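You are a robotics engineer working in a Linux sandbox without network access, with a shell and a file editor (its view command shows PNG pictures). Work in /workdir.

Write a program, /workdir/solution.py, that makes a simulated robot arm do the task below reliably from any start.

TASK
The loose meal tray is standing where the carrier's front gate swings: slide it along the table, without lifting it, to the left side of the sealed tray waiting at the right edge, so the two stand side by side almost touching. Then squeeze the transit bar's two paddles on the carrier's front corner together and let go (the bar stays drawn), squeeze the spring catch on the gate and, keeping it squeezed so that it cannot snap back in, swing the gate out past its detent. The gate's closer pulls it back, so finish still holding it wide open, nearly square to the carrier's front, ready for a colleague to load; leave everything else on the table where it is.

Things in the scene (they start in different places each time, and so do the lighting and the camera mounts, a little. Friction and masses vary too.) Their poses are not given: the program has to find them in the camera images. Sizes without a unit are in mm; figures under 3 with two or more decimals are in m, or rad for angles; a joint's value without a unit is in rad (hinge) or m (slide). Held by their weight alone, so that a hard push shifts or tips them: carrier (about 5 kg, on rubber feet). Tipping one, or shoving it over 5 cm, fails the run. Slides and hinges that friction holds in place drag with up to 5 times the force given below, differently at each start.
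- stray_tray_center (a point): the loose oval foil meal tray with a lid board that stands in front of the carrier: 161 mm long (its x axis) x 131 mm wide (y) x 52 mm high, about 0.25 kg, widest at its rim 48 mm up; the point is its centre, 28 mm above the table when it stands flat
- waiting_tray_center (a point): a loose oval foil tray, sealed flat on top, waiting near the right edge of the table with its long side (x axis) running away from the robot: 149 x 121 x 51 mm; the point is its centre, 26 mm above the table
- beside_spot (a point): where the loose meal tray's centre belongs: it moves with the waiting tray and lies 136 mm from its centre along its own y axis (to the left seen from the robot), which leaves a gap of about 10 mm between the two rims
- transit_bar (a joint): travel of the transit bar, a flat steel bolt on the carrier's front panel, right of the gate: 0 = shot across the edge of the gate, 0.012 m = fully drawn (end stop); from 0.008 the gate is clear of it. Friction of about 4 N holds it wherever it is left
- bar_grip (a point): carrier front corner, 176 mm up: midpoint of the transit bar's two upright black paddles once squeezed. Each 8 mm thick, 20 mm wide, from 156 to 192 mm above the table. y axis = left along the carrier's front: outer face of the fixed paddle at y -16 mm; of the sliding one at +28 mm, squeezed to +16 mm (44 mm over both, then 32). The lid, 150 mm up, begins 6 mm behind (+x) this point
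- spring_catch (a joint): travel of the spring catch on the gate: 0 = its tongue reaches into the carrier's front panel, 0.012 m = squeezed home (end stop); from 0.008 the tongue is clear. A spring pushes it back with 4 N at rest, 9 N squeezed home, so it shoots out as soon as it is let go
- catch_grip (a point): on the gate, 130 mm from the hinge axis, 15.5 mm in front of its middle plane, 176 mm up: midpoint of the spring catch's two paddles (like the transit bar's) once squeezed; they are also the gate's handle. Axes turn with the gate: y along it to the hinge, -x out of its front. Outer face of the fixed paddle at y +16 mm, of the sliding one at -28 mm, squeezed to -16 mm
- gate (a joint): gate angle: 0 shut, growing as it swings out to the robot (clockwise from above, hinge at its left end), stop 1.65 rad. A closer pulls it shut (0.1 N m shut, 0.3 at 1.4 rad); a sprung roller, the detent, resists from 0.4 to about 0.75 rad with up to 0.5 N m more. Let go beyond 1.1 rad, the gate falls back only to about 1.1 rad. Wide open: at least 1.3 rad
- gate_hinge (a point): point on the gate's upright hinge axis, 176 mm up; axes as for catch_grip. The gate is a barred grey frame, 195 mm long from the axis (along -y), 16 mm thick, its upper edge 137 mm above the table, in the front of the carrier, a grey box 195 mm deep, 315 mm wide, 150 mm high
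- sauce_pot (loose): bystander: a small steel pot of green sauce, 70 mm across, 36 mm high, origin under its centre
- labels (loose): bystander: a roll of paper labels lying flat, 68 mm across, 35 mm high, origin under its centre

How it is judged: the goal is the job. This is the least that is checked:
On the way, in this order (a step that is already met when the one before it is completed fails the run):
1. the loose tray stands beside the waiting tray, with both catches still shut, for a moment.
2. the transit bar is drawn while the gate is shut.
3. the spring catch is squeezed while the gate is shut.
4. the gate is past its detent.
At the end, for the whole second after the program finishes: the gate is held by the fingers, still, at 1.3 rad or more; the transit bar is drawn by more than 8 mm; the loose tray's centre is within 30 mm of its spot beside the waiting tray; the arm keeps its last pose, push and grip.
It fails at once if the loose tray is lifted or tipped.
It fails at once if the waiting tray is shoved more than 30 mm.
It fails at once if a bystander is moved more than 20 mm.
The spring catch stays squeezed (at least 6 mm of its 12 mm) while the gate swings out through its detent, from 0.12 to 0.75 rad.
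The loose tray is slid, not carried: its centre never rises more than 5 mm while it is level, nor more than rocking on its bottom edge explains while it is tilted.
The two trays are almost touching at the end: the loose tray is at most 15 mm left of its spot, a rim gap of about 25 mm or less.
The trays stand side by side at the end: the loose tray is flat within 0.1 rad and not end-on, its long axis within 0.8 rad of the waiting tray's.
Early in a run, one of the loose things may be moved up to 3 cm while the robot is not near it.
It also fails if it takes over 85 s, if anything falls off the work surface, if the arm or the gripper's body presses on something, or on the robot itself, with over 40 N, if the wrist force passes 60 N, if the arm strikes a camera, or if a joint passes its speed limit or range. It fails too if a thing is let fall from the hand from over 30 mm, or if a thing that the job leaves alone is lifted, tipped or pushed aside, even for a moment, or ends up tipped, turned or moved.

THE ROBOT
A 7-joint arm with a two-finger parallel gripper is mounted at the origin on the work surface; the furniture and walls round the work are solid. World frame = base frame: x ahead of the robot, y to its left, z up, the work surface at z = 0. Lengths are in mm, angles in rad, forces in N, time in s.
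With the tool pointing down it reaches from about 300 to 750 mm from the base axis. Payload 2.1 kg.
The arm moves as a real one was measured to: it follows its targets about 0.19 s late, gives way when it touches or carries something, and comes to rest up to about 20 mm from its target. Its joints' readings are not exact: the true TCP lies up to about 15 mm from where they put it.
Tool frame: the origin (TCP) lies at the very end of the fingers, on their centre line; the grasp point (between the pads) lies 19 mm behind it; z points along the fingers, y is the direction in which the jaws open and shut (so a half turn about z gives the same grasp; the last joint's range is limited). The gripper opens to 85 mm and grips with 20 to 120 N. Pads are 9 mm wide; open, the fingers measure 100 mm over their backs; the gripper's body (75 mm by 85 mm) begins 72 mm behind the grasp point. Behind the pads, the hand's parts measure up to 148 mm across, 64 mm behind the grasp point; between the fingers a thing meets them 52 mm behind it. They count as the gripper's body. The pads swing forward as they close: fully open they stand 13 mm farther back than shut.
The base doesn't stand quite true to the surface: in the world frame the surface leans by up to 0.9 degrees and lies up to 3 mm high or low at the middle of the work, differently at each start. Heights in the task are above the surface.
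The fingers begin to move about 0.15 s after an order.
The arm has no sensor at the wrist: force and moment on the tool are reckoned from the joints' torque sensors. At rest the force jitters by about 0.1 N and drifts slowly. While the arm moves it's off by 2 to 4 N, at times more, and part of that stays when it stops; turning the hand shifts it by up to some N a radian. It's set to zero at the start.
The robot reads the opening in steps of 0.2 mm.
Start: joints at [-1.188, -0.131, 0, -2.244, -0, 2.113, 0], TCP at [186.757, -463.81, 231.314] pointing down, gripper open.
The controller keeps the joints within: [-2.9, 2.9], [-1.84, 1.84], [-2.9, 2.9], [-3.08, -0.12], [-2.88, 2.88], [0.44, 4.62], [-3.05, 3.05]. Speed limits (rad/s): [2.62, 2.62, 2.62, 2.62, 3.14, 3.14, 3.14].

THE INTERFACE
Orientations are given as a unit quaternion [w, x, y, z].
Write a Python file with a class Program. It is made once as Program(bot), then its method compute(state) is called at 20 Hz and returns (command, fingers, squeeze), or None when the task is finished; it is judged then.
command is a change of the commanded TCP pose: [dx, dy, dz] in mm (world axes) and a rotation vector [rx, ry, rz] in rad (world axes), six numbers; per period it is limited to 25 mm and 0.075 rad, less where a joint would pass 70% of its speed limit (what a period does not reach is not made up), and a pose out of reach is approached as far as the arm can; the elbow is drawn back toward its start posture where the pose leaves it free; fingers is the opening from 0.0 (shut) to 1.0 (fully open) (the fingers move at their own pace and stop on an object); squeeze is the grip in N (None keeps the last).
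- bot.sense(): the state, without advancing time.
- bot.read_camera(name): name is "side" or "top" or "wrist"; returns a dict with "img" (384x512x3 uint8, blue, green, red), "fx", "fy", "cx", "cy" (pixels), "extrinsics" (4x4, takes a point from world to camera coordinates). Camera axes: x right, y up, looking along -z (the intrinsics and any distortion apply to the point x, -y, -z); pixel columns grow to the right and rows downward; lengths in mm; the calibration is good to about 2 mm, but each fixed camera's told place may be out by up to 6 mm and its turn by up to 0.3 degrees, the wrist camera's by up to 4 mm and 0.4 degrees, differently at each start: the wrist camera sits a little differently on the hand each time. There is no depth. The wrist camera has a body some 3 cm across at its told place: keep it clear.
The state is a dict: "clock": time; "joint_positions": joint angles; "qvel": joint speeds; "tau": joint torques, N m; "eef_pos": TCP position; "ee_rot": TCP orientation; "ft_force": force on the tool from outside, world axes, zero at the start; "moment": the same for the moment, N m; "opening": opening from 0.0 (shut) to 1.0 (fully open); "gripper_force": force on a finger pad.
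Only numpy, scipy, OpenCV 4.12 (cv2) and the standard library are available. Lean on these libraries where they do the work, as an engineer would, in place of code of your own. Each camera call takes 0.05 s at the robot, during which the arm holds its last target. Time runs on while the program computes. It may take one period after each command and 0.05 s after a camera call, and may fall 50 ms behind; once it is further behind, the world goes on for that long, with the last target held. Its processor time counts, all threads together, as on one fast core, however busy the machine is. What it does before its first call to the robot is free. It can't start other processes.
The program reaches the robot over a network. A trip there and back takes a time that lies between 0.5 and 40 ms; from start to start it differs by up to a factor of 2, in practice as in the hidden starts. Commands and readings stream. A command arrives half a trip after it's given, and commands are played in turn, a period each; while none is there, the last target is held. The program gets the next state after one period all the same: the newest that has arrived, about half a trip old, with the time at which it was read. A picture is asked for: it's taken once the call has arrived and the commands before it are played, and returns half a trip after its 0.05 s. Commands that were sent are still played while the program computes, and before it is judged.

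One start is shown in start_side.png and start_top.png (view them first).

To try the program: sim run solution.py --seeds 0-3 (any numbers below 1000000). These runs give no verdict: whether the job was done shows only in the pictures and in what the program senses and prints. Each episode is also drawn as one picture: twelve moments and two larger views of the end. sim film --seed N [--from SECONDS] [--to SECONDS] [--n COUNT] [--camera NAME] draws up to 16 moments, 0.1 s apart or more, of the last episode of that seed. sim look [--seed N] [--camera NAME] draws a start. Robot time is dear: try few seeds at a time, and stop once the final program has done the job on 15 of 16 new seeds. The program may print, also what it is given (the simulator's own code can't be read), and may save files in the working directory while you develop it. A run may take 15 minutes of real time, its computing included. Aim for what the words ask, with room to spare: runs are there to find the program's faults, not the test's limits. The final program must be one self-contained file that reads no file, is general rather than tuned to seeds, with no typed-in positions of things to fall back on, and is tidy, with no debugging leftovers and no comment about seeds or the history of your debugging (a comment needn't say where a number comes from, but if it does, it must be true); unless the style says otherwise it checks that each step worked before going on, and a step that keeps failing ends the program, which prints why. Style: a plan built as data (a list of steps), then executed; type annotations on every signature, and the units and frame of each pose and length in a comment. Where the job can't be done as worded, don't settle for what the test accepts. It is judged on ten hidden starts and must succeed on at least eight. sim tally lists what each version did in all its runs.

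```bash
cd /workdir; ls -la; sim --help; nproc; python3 -V
```

View /workdir/start_side.png

View /workdir/start_top.png

```text
total 660
drwxr-xr-x  3 agent agent   4096 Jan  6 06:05 .
drwxr-xr-x 23 root  root    4096 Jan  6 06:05 ..
drwxr-xr-x  2 agent agent   4096 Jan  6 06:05 pics
-rw-r--r--  1 agent agent 388955 Jan  1  1970 start_side.png
-rw-r--r--  1 agent agent 272664 Jan  1  1970 start_top.png
usage: sim [-h] {run,look,film,tally} ...

positional arguments:
  {run,look,film,tally}

options:
  -h, --help            show this help message and exit
4
Python 3.13.15
```

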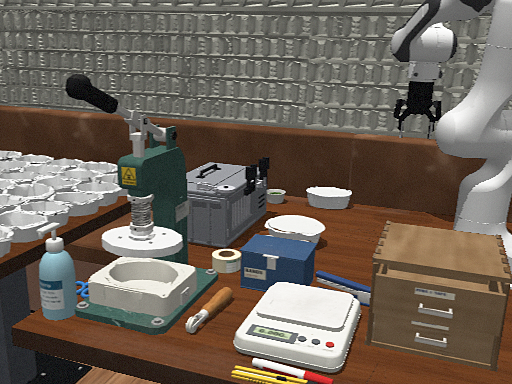

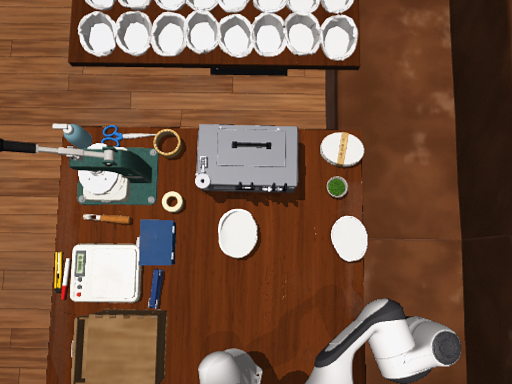

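```bash
cd /workdir; for c in run look film tally; do sim $c --help; done; ls pics; python3 -c "import cv2,scipy,numpy;print(cv2.__version__,scipy.__version__,numpy.__version__)"; pip list 2>/dev/null; for s in 1 2 3; do sim look --seed $s --camera top; done; sim look --seed 1 --camera wrist
```

```text
usage: sim run [-h] [--seeds SEEDS] [--film] program

positional arguments:
  program

options:
  -h, --help     show this help message and exit
  --seeds SEEDS
  --film
usage: sim look [-h] [--seed SEED] [--camera CAMERA]

options:
  -h, --help       show this help message and exit
  --seed SEED
  --camera CAMERA
usage: sim film [-h] [--seed SEED] [--from START] [--to STOP] [--n N]
                [--camera CAMERA]

options:
  -h, --help       show this help message and exit
  --seed SEED
  --from START
  --to STOP
  --n N
  --camera CAMERA
usage: sim tally [-h] [program]

positional arguments:
  program

options:
  -h, --help  show this help message and exit
4.12.0 1.16.1 2.3.5
picture: /workdir/pics/look_1.png
picture: /workdir/pics/look_2.png
picture: /workdir/pics/look_3.png
picture: /workdir/pics/look_4.png
```

View /workdir/pics/look_1.png

View /workdir/pics/look_2.png

View /workdir/pics/look_3.png

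View /workdir/pics/look_4.png

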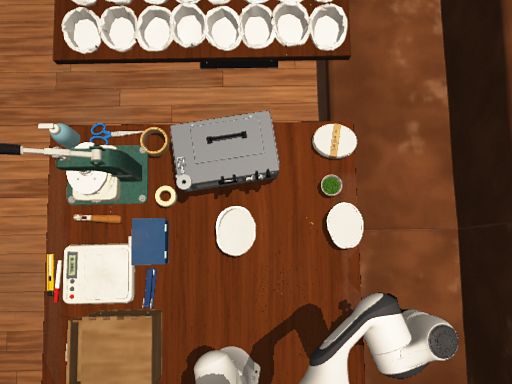

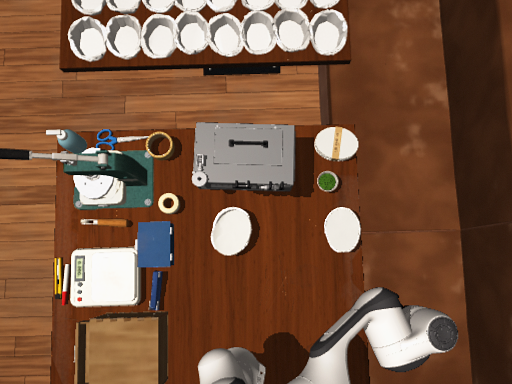

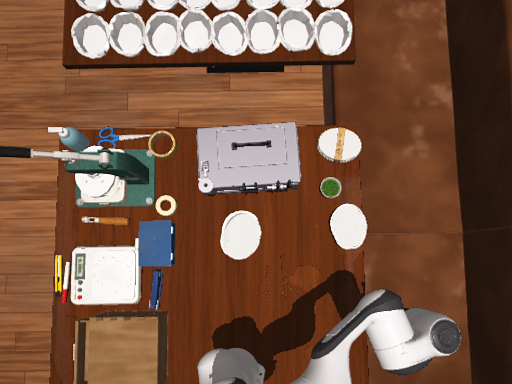

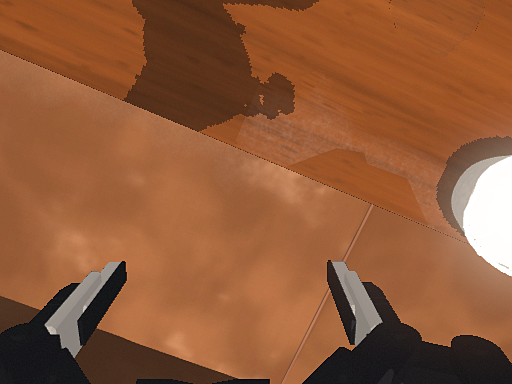

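```bash
cd /workdir; mkdir -p dev data; cat > dev/p0.py <<'E'
import numpy as np, pickle
from scipy.spatial.transform import Rotation as R
np.set_printoptions(precision=3,suppress=True)
class Program:
    def __init__(s,bot): s.bot=bot
    def compute(s,st):
        print(st)
        Rt=R.from_quat(st['ee_rot'],scalar_first=True).as_matrix(); print(Rt)
        for n in ('side','top','wrist'):
            c=s.bot.read_camera(n)
            print(n,{k:v for k,v in c.items() if k not in('img','extrinsics')})
            T=np.linalg.inv(c['extrinsics']);print(T)
        print(Rt.T@T[:3,:3],Rt.T@(T[:3,3]-st['eef_pos']))
        return None
E
sim run dev/p0.py --seeds 1
```

```text
seed 1: ran (1.56 s)
  peaks (forces smoothed over 0.04 s; joint_speed as a share of its limit): {'wrist_N': 0.04, 'joint_speed': 0.0}
  printed:
    {'clock': 0.0, 'joint_positions': array([-1.188, -0.131,  0.   , -2.251,  0.   ,  2.112, -0.   ]), 'qvel': array([-0.001,  0.   ,  0.001,  0.001,  0.001,  0.001,  0.   ]), 'tau': array([  0.309, -26.88 ,   0.229,  24.151,   0.698,   2.674,   0.025]), 'eef_pos': array([ 185.568, -460.855,  227.877]), 'ee_rot': array([-0.002,  0.829, -0.56 , -0.003]), 'ft_force': array([0., 0., 0.]), 'moment': array([ 0.002, -0.005,  0.001]), 'gripper_force': 0.0, 'opening': 1.000152224824356}
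    [[ 0.374 -0.928 -0.003]
     [-0.928 -0.374  0.007]
     [-0.008 -0.    -1.   ]]
    side {'fx': 523.9374801043458, 'fy': 523.9374801043458, 'cx': 257.93240877323245, 'cy': 190.49137147116775}
    [[  -0.953    0.087   -0.29   128.185]
     [  -0.303   -0.258    0.918 1269.32 ]
     [   0.005    0.962    0.272  517.09 ]
     [   0.       0.       0.       1.   ]]
    top {'fx': 481.1461887572907, 'fy': 481.1461887572907, 'cx': 252.72967539307274, 'cy': 193.79448817319818}
    [[  -0.019    0.994   -0.109  385.238]
     [  -1.      -0.019    0.006  -63.238]
     [   0.004    0.109    0.994 1612.5  ]
     [   0.       0.       0.       1.   ]]
    wrist {'fx': 405.46169290384427, 'fy': 405.46169290384427, 'cx': 255.41127394311155, 'cy': 193.42024961396976}
    [[   0.927   -0.362   -0.097  166.124]
     [   0.375    0.895    0.241 -389.22 ]
     [  -0.      -0.259    0.966  400.434]
     [   0.       0.       0.       1.   ]]
    [[-0.001 -0.964 -0.267]
     [-1.     0.001  0.   ]
     [ 0.     0.267 -0.964]] [ -75.038   -8.72  -171.985]
1 run
```

```bash
cd /workdir; cat > dev/p1.py <<'E'
import numpy as np, pickle, cv2
from scipy.spatial.transform import Rotation as R
np.set_printoptions(precision=3,suppress=True)
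def down(yaw): return R.from_euler('z',yaw)*R.from_euler('x',np.pi)
class Program:
    def __init__(s,bot): s.bot=bot; s.g=s.run(); s.log=[]; s.pics=[]
    def compute(s,st):
        s.st=st
        return next(s.g,None)
    def move(s,p,yaw,T,f=1.0,wait=20):
        p0,r0=s.p.copy(),s.r; dr=(down(yaw)*r0.inv()).as_rotvec(); n=int(T*20); l=0
        for i in range(1,n+1+wait):
            u=min(i/n,1); u=u*u*u*(10-15*u+6*u*u)
            s.p=p0+(np.array(p)-p0)*u; s.r=R.from_rotvec(dr*u)*r0
            s.log.append((s.p,s.r.as_quat(),s.st))
            yield np.r_[(np.array(p)-p0)*(u-l),dr*(u-l)],f,40
            l=u
        print(s.st['clock'],p,s.st['eef_pos']-s.p,(R.from_quat(s.st['ee_rot'],scalar_first=True)*s.r.inv()).as_rotvec(),s.st['ft_force'],s.st['opening'])
    def snap(s,*names):
        for n in names:
            c=s.bot.read_camera(n); c['st']=s.st; c['name']=n; cv2.imwrite(f'data/e{len(s.pics)}.png',cv2.resize(c['img'],None,fx=2,fy=2,interpolation=cv2.INTER_CUBIC)); s.pics.append(c)
    def run(s):
        s.p=s.st['eef_pos'].copy(); s.r=R.from_quat(s.st['ee_rot'],scalar_first=True)
        s.snap('top','side')
        yield from s.move([440,-340,230],0,2.5); s.snap('wrist')
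        yield from s.move([440,0,230],0,2); s.snap('wrist')
        yield from s.move([580,0,380],0,2); s.snap('wrist')
        yield from s.move([580,-60,260],0,1.5,.75); s.snap('wrist')
        yield from s.move([520,-60,220],0,1.5,.5); s.snap('wrist','side','top')
        yield from s.move([580,-60,220],0,1.5,0.); s.snap('wrist')
        yield from s.move([620,-60,220],0,1.5,0.75); s.snap('wrist')
        yield from s.move([580,60,240],0,1.5,1); s.snap('wrist')
        pickle.dump((s.pics,s.log),open('data/e.pkl','wb'))
E
sim run dev/p1.py --seeds 1
```

```text
seed 1: ran (24.35 s)
  peaks (forces smoothed over 0.04 s; joint_speed as a share of its limit): {'wrist_N': 0.97, 'joint_speed': 0.27}
  printed:
    3.6583 [440, -340, 230] [-2.765  0.491 -3.139] [-0.005 -0.011 -0.015] [0.325 4.746 0.101] 1.000152224824356
    6.7417 [440, 0, 230] [-1.044 -1.805 -1.288] [0.013 0.01  0.008] [ 2.521  3.433 -0.04 ] 1.000152224824356
    9.8333 [580, 0, 380] [-2.568 -1.636 -4.849] [ 0.014 -0.011  0.011] [0.39  3.785 0.303] 1.000152224824356
    12.4167 [580, -60, 260] [-3.108  1.554 -1.128] [ 0.011  0.013 -0.016] [1.679 3.165 0.437] 0.7507377049180328
    15.0083 [520, -60, 220] [ 0.53   1.923 -3.64 ] [ 0.01   0.018 -0.015] [2.18  4.235 0.073] 0.4988290398126463
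    17.7667 [580, -60, 220] [-3.913 -3.32  -3.266] [ 0.007 -0.013 -0.013] [-0.087  4.619  0.329] 0.0
    20.3583 [620, -60, 220] [-4.12  -3.547 -3.147] [ 0.007 -0.013 -0.006] [-0.488  2.776 -0.739] 0.7507377049180328
    22.9417 [580, 60, 240] [ 5.772 -0.948 -5.304] [ 0.016 -0.003  0.01 ] [2.893 3.774 0.812] 1.000152224824356
seed 1 drawn, picture: /workdir/pics/film_2_1.png
1 run
```

```bash
cd /workdir; cat > dev/mont.py <<'E'
import sys,cv2,numpy as np
out,cols=sys.argv[1],int(sys.argv[2]); ims=[cv2.imread(f) for f in sys.argv[3:]]
while len(ims)%cols: ims.append(ims[0]*0)
cv2.imwrite(out,np.vstack([np.hstack(ims[i:i+cols]) for i in range(0,len(ims),cols)]))
E
python3 dev/mont.py data/m1.png 2 data/e{2,3,4,5}.png;python3 dev/mont.py data/m2.png 2 data/e{6,9,10,11}.png; python3 dev/mont.py data/m3.png 2 data/e{0,1,7,8}.png
```

View /workdir/data/m1.png

View /workdir/data/m2.png

View /workdir/data/m3.png

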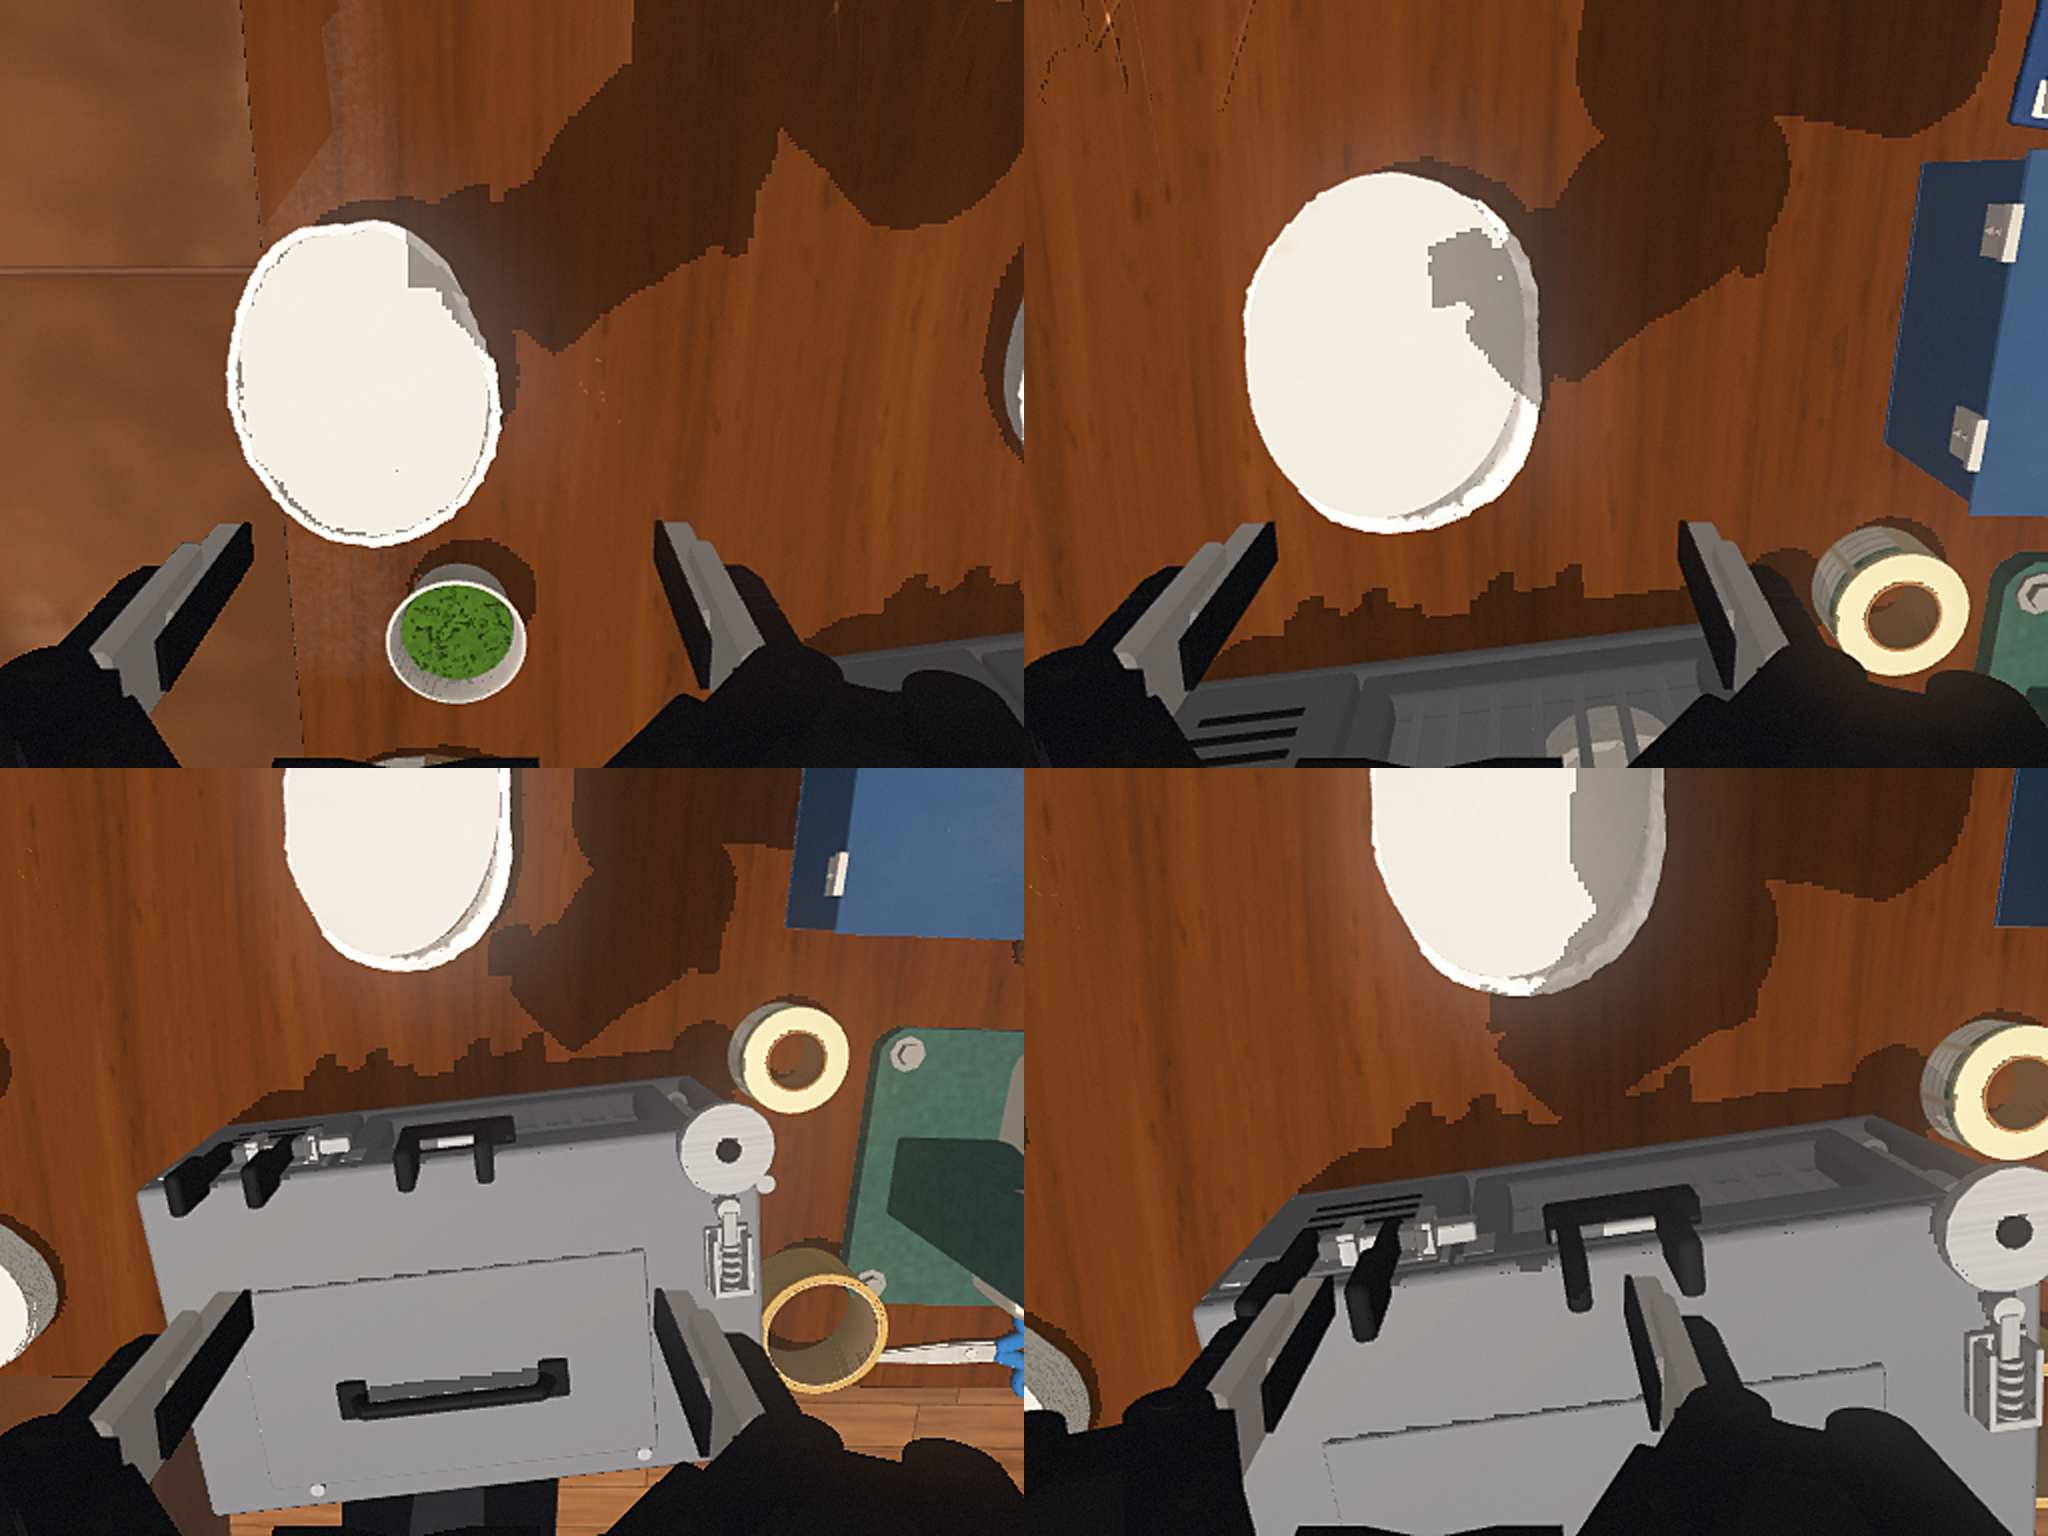

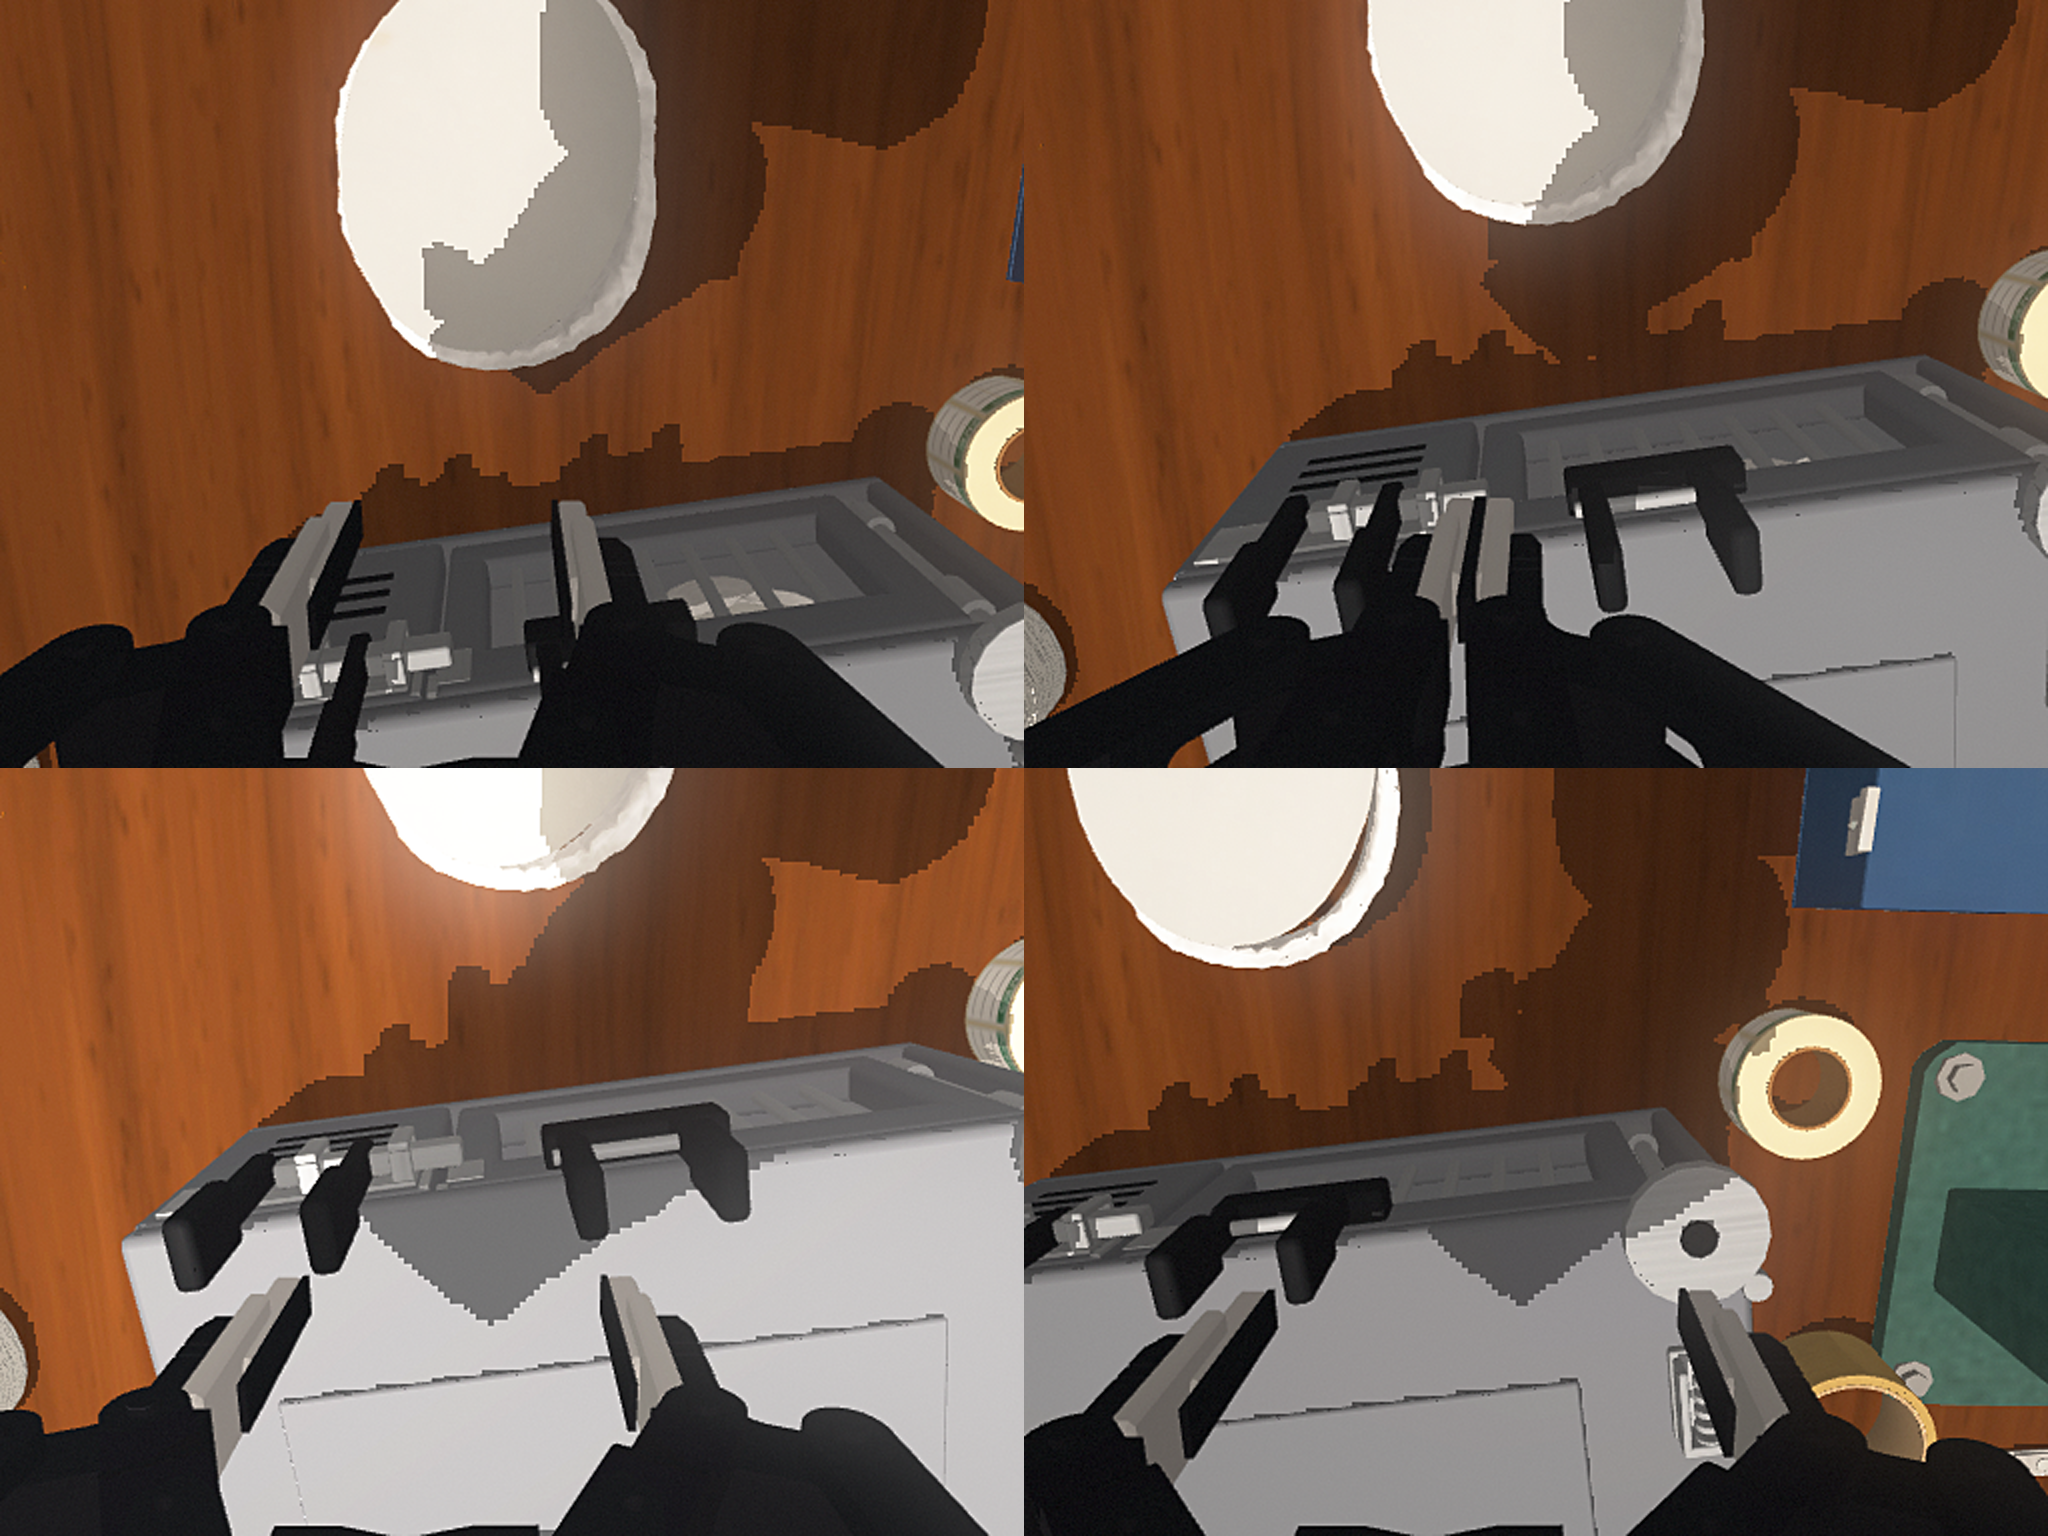

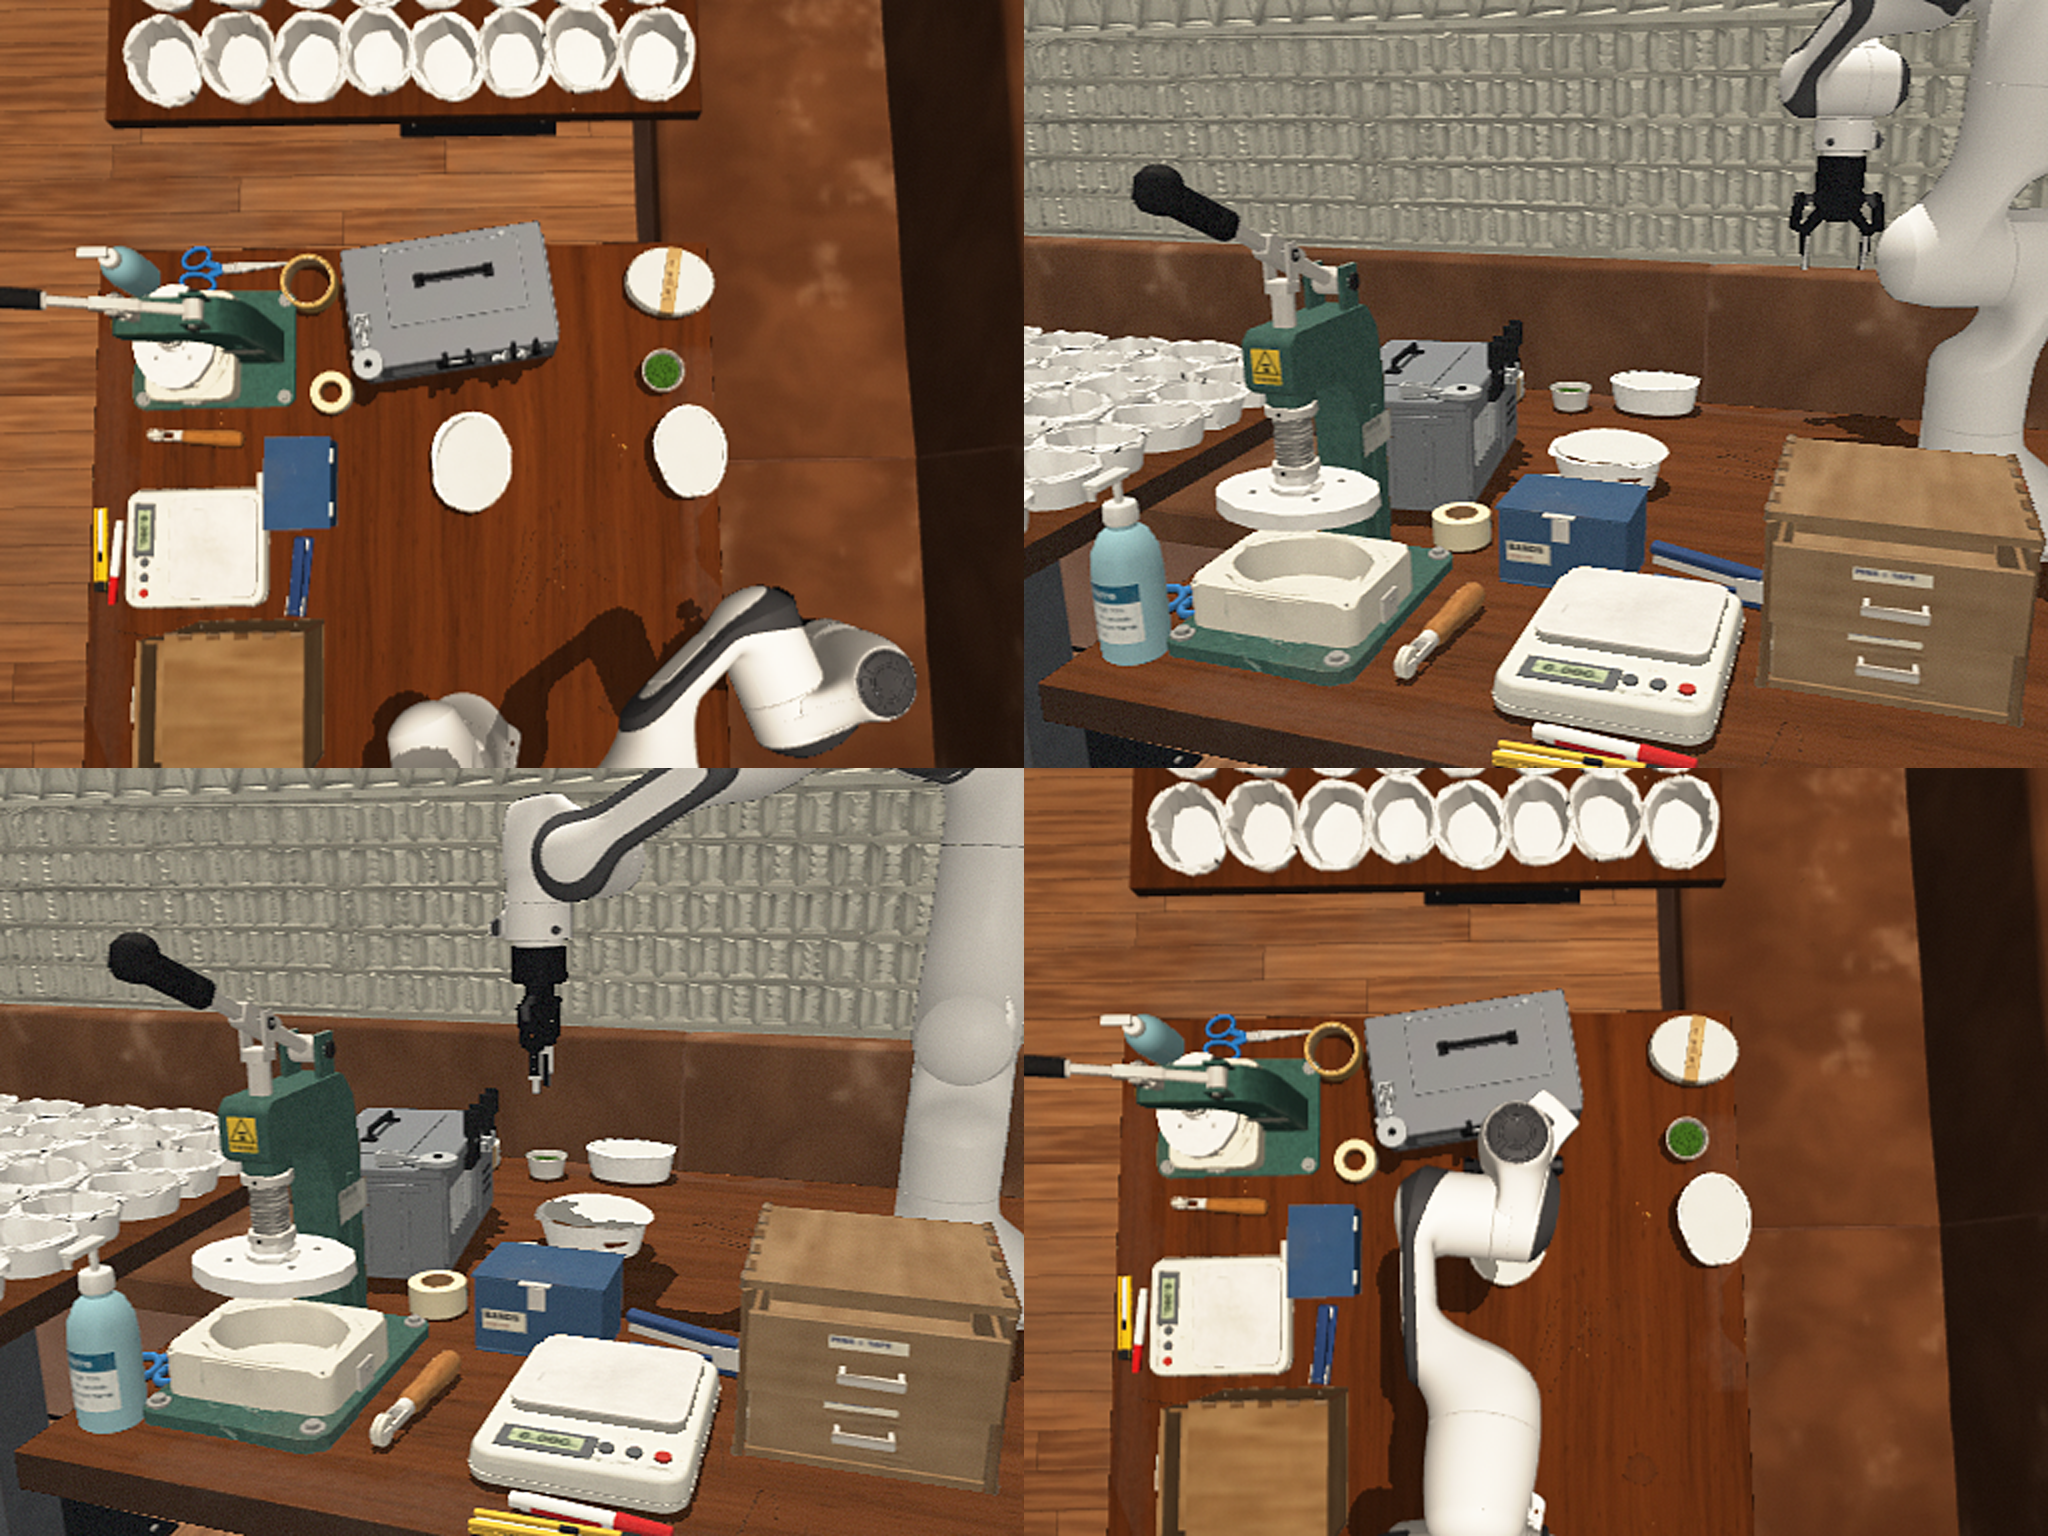

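```bash
cd /workdir; cat > dev/a1.py <<'E'
import pickle,numpy as np,cv2
from scipy.spatial.transform import Rotation as R
np.set_printoptions(precision=2,suppress=True,linewidth=150)
P,L=pickle.load(open('data/e.pkl','rb'))
for i,c in enumerate(P):
    if c['name']=='wrist':
        T=np.linalg.inv(c['extrinsics']);Rt=R.from_quat(c['st']['ee_rot'],scalar_first=True).as_matrix()
        print(i,Rt.T@(T[:3,3]-c['st']['eef_pos']),c['st']['joint_positions'])
def ray(c,u,v):
    T=np.linalg.inv(c['extrinsics']);d=T[:3,:3]@[(u-c['cx'])/c['fx'],-(v-c['cy'])/c['fy'],-1];return T[:3,3],d/np.linalg.norm(d)
def tri(o):
    A=0;b=0;rs=[]
    for i,(u,v) in o.items():
        p,d=ray(P[i],(u%1024)/2-.25,(v%768)/2-.25);M=np.eye(3)-np.outer(d,d);A=A+M;b=b+M@p;rs.append((M,p))
    x=np.linalg.solve(A,b);return x,np.array([np.linalg.norm(M@(x-p)) for M,p in rs])
print('hinge',tri({4:(729,1150),5:(2014,1232),11:(1699,1239)}))
print('cf',tri({4:(486,1183),5:(1692,1295),9:(1748,594),10:(737,1221),11:(1300,1304)}))
print('cs',tri({4:(407,1191),5:(1580,1311),9:(1613,612),10:(594,1240),11:(1169,1319)}))
print('bs',tri({4:(254,1207),5:(1362,1341),10:(321,1273)}))
print('bf',tri({4:(178,1216),10:(188,1291)}))
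for k in range(0,190,4): print(k,L[k][0],L[k][2]['eef_pos']-L[max(k-5,0)][0],L[k][2]['ft_force'],round(L[k][2]['clock'],3))
cv2.imwrite('data/z.png',np.vstack([cv2.resize(cv2.LUT(P[i]['img'][a:a+130,b:b+360],(255*(np.arange(256)/255)**.55).astype('u1')),None,fx=5,fy=5,interpolation=cv2.INTER_CUBIC) for i,a,b in((10,150,40),(4,140,50),(2,240,30))]))
E
python3 dev/a1.py
```

View /workdir/data/z.png

```text
2 [ -75.04   -8.72 -171.98] [-0.8   0.02  0.14 -2.08 -0.    2.11 -0.65]
3 [ -75.1    -8.72 -172.03] [-0.26 -0.31  0.24 -2.43  0.1   2.11 -0.1 ]
4 [ -75.04   -8.72 -171.98] [-0.1   0.04  0.1  -1.68  0.01  1.72 -0.02]
5 [ -75.04   -8.72 -171.99] [-0.11  0.09  0.01 -1.9   0.01  1.98 -0.09]
6 [ -75.04   -8.72 -171.98] [-0.11 -0.03  0.   -2.16  0.01  2.11 -0.1 ]
9 [ -75.04   -8.72 -171.98] [-0.11  0.11  0.   -2.    0.01  2.12 -0.1 ]
10 [ -75.04   -8.72 -171.98] [-0.11  0.22  0.   -1.84  0.01  2.08 -0.1 ]
11 [ -75.04   -8.72 -171.98] [ 0.03  0.12  0.07 -1.93  0.01  2.05  0.08]
hinge (array([606.94, 120.59, 161.53]), array([2.48, 0.83, 1.72]))
cf (array([613.04,   0.99, 196.25]), array([2.83, 1.1 , 0.88, 1.74, 1.22]))
cs (array([616.99, -34.98, 197.85]), array([2.36, 0.63, 0.83, 1.37, 0.7 ]))
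bs (array([ 623.69, -103.58,  202.22]), array([1.77, 0.28, 1.68]))
bf (array([ 635.71, -144.72,  185.12]), array([1.75, 1.75]))
0 [ 185.59 -460.85  227.88] [-0.02 -0.01 -0.  ] [0. 0. 0.] 0.0
4 [ 187.75 -459.82  227.9 ] [-0.02 -0.01 -0.  ] [ 0.05  0.06 -0.02] 0.358
8 [ 196.69 -455.57  227.97] [-0.98 -0.48 -0.01] [-0.32 -0.35 -0.05] 0.558
12 [ 214.66 -447.04  228.12] [-2.62 -1.6  -0.07] [-1.23  0.5  -1.37] 0.758
16 [ 241.5  -434.28  228.34] [-3.04 -2.39 -0.21] [-0.84 -0.33 -1.02] 0.958
20 [ 275.27 -418.25  228.63] [-3.77 -2.38 -0.46] [-0.22  0.05  0.41] 1.158
24 [ 312.78 -400.43  228.94] [-5.88 -0.53 -0.85] [-0.83  1.44  0.63] 1.358
28 [ 350.3  -382.61  229.25] [-9.22  2.58 -1.39] [0.89 1.87 0.34] 1.558
32 [ 384.06 -366.57  229.53] [-10.69   3.17  -0.95] [0.28 1.69 0.18] 1.758
36 [ 410.91 -353.82  229.76] [-10.6    2.88  -1.04] [0.38 3.11 0.19] 1.958
40 [ 428.88 -345.28  229.91] [-9.36  2.48 -1.62] [-0.21  3.17 -0.79] 2.158
44 [ 437.82 -341.03  229.98] [-7.48  1.86 -2.31] [ 0.85  3.28 -0.08] 2.358
48 [ 439.98 -340.01  230.  ] [-5.44  1.15 -2.91] [1.05 4.01 0.23] 2.558
52 [ 440. -340.  230.] [-3.36  1.12 -3.26] [ 0.54  3.66 -0.6 ] 2.758
56 [ 440. -340.  230.] [-2.54  0.98 -3.22] [-0.6   3.91  0.09] 2.958
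60 [ 440. -340.  230.] [-2.75  0.52 -3.11] [0.27 4.49 0.11] 3.158
64 [ 440. -340.  230.] [-2.77  0.49 -3.12] [0.06 4.61 0.21] 3.358
68 [ 440. -340.  230.] [-2.75  0.51 -3.13] [0.36 4.78 0.23] 3.558
72 [ 440.   -338.72  230.  ] [-2.78  0.46 -3.14] [ 0.25  5.16 -0.37] 3.842
76 [ 440.   -326.23  230.  ] [-2.6   0.31 -3.15] [-0.14  5.1  -0.54] 4.042
80 [ 440.   -295.25  230.  ] [-0.06 -3.73 -3.41] [0.8  3.05 0.19] 4.242
84 [ 440.   -246.43  230.  ] [  4.7  -11.9   -6.01] [2.04 1.65 0.21] 4.442
88 [ 440.   -185.91  230.  ] [  7.87 -14.87  -6.94] [1.78 1.81 0.55] 4.642
92 [ 440.  -122.9  230. ] [ 10.31 -12.32  -4.8 ] [2.44 2.19 0.45] 4.842
96 [440.   -67.21 230.  ] [ 9.52 -9.03 -3.07] [ 1.66  4.59 -0.3 ] 5.042
100 [440.   -26.83 230.  ] [ 6.46 -7.12 -2.41] [ 1.04  3.01 -0.57] 5.242
104 [440.    -5.46 230.  ] [ 3.17 -6.7  -2.16] [1.43 3.39 0.85] 5.442
108 [440.    -0.05 230.  ] [ 1.03 -7.07 -2.07] [ 1.28  3.25 -0.26] 5.642
112 [440.   0. 230.] [ 0.3  -5.87 -2.45] [1.29 3.24 0.12] 5.842
116 [440.   0. 230.] [-0.09 -4.74 -2.33] [1.17 3.04 0.1 ] 6.042
120 [440.   0. 230.] [-0.35 -4.4  -1.92] [0.6  3.38 0.03] 6.242
124 [440.   0. 230.] [-0.62 -2.95 -1.64] [ 1.16  3.73 -0.04] 6.442
128 [440.   0. 230.] [-0.89 -1.86 -1.41] [ 3.04  3.62 -0.13] 6.642
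132 [440.53   0.   230.56] [-1.29 -1.79 -1.1 ] [ 3.1   3.98 -0.26] 6.933
136 [445.67   0.   236.08] [-1.52 -1.84 -1.04] [2.49 3.28 0.11] 7.133
140 [458.43   0.   249.74] [-4.65 -2.14 -3.99] [ 1.17  3.59 -0.39] 7.333
144 [478.53   0.   271.28] [-6.48 -2.49 -5.38] [ 0.43  4.28 -2.22] 7.533
148 [503.45   0.   297.98] [-9.13 -2.1  -4.76] [ 0.9   4.32 -1.09] 7.733
152 [529.39   0.   325.78] [-11.2   -1.8   -4.59] [ 1.39  3.37 -0.47] 7.933
156 [552.32   0.   350.35] [-12.2   -1.65  -4.93] [ 1.56  4.79 -0.16] 8.133
160 [568.95   0.   368.16] [-11.94  -1.62  -5.31] [ 1.79  3.84 -0.55] 8.333
164 [577.75   0.   377.59] [-10.32  -1.7   -5.6 ] [-0.38  3.98 -0.59] 8.533
168 [579.98   0.   379.98] [-7.51 -1.77 -5.68] [ 1.56  4.3  -0.72] 8.733
172 [580.   0. 380.] [-4.4  -1.7  -5.43] [ 0.43  3.77 -1.26] 8.933
176 [580.   0. 380.] [-2.74 -1.57 -5.21] [ 0.71  2.87 -0.19] 9.133
180 [580.   0. 380.] [-2.57 -1.51 -5.01] [0.53 3.96 0.02] 9.333
184 [580.   0. 380.] [-2.57 -1.55 -4.84] [ 0.6   3.63 -0.1 ] 9.533
188 [580.   0. 380.] [-2.57 -1.61 -4.84] [0.74 3.93 0.36] 9.733
```

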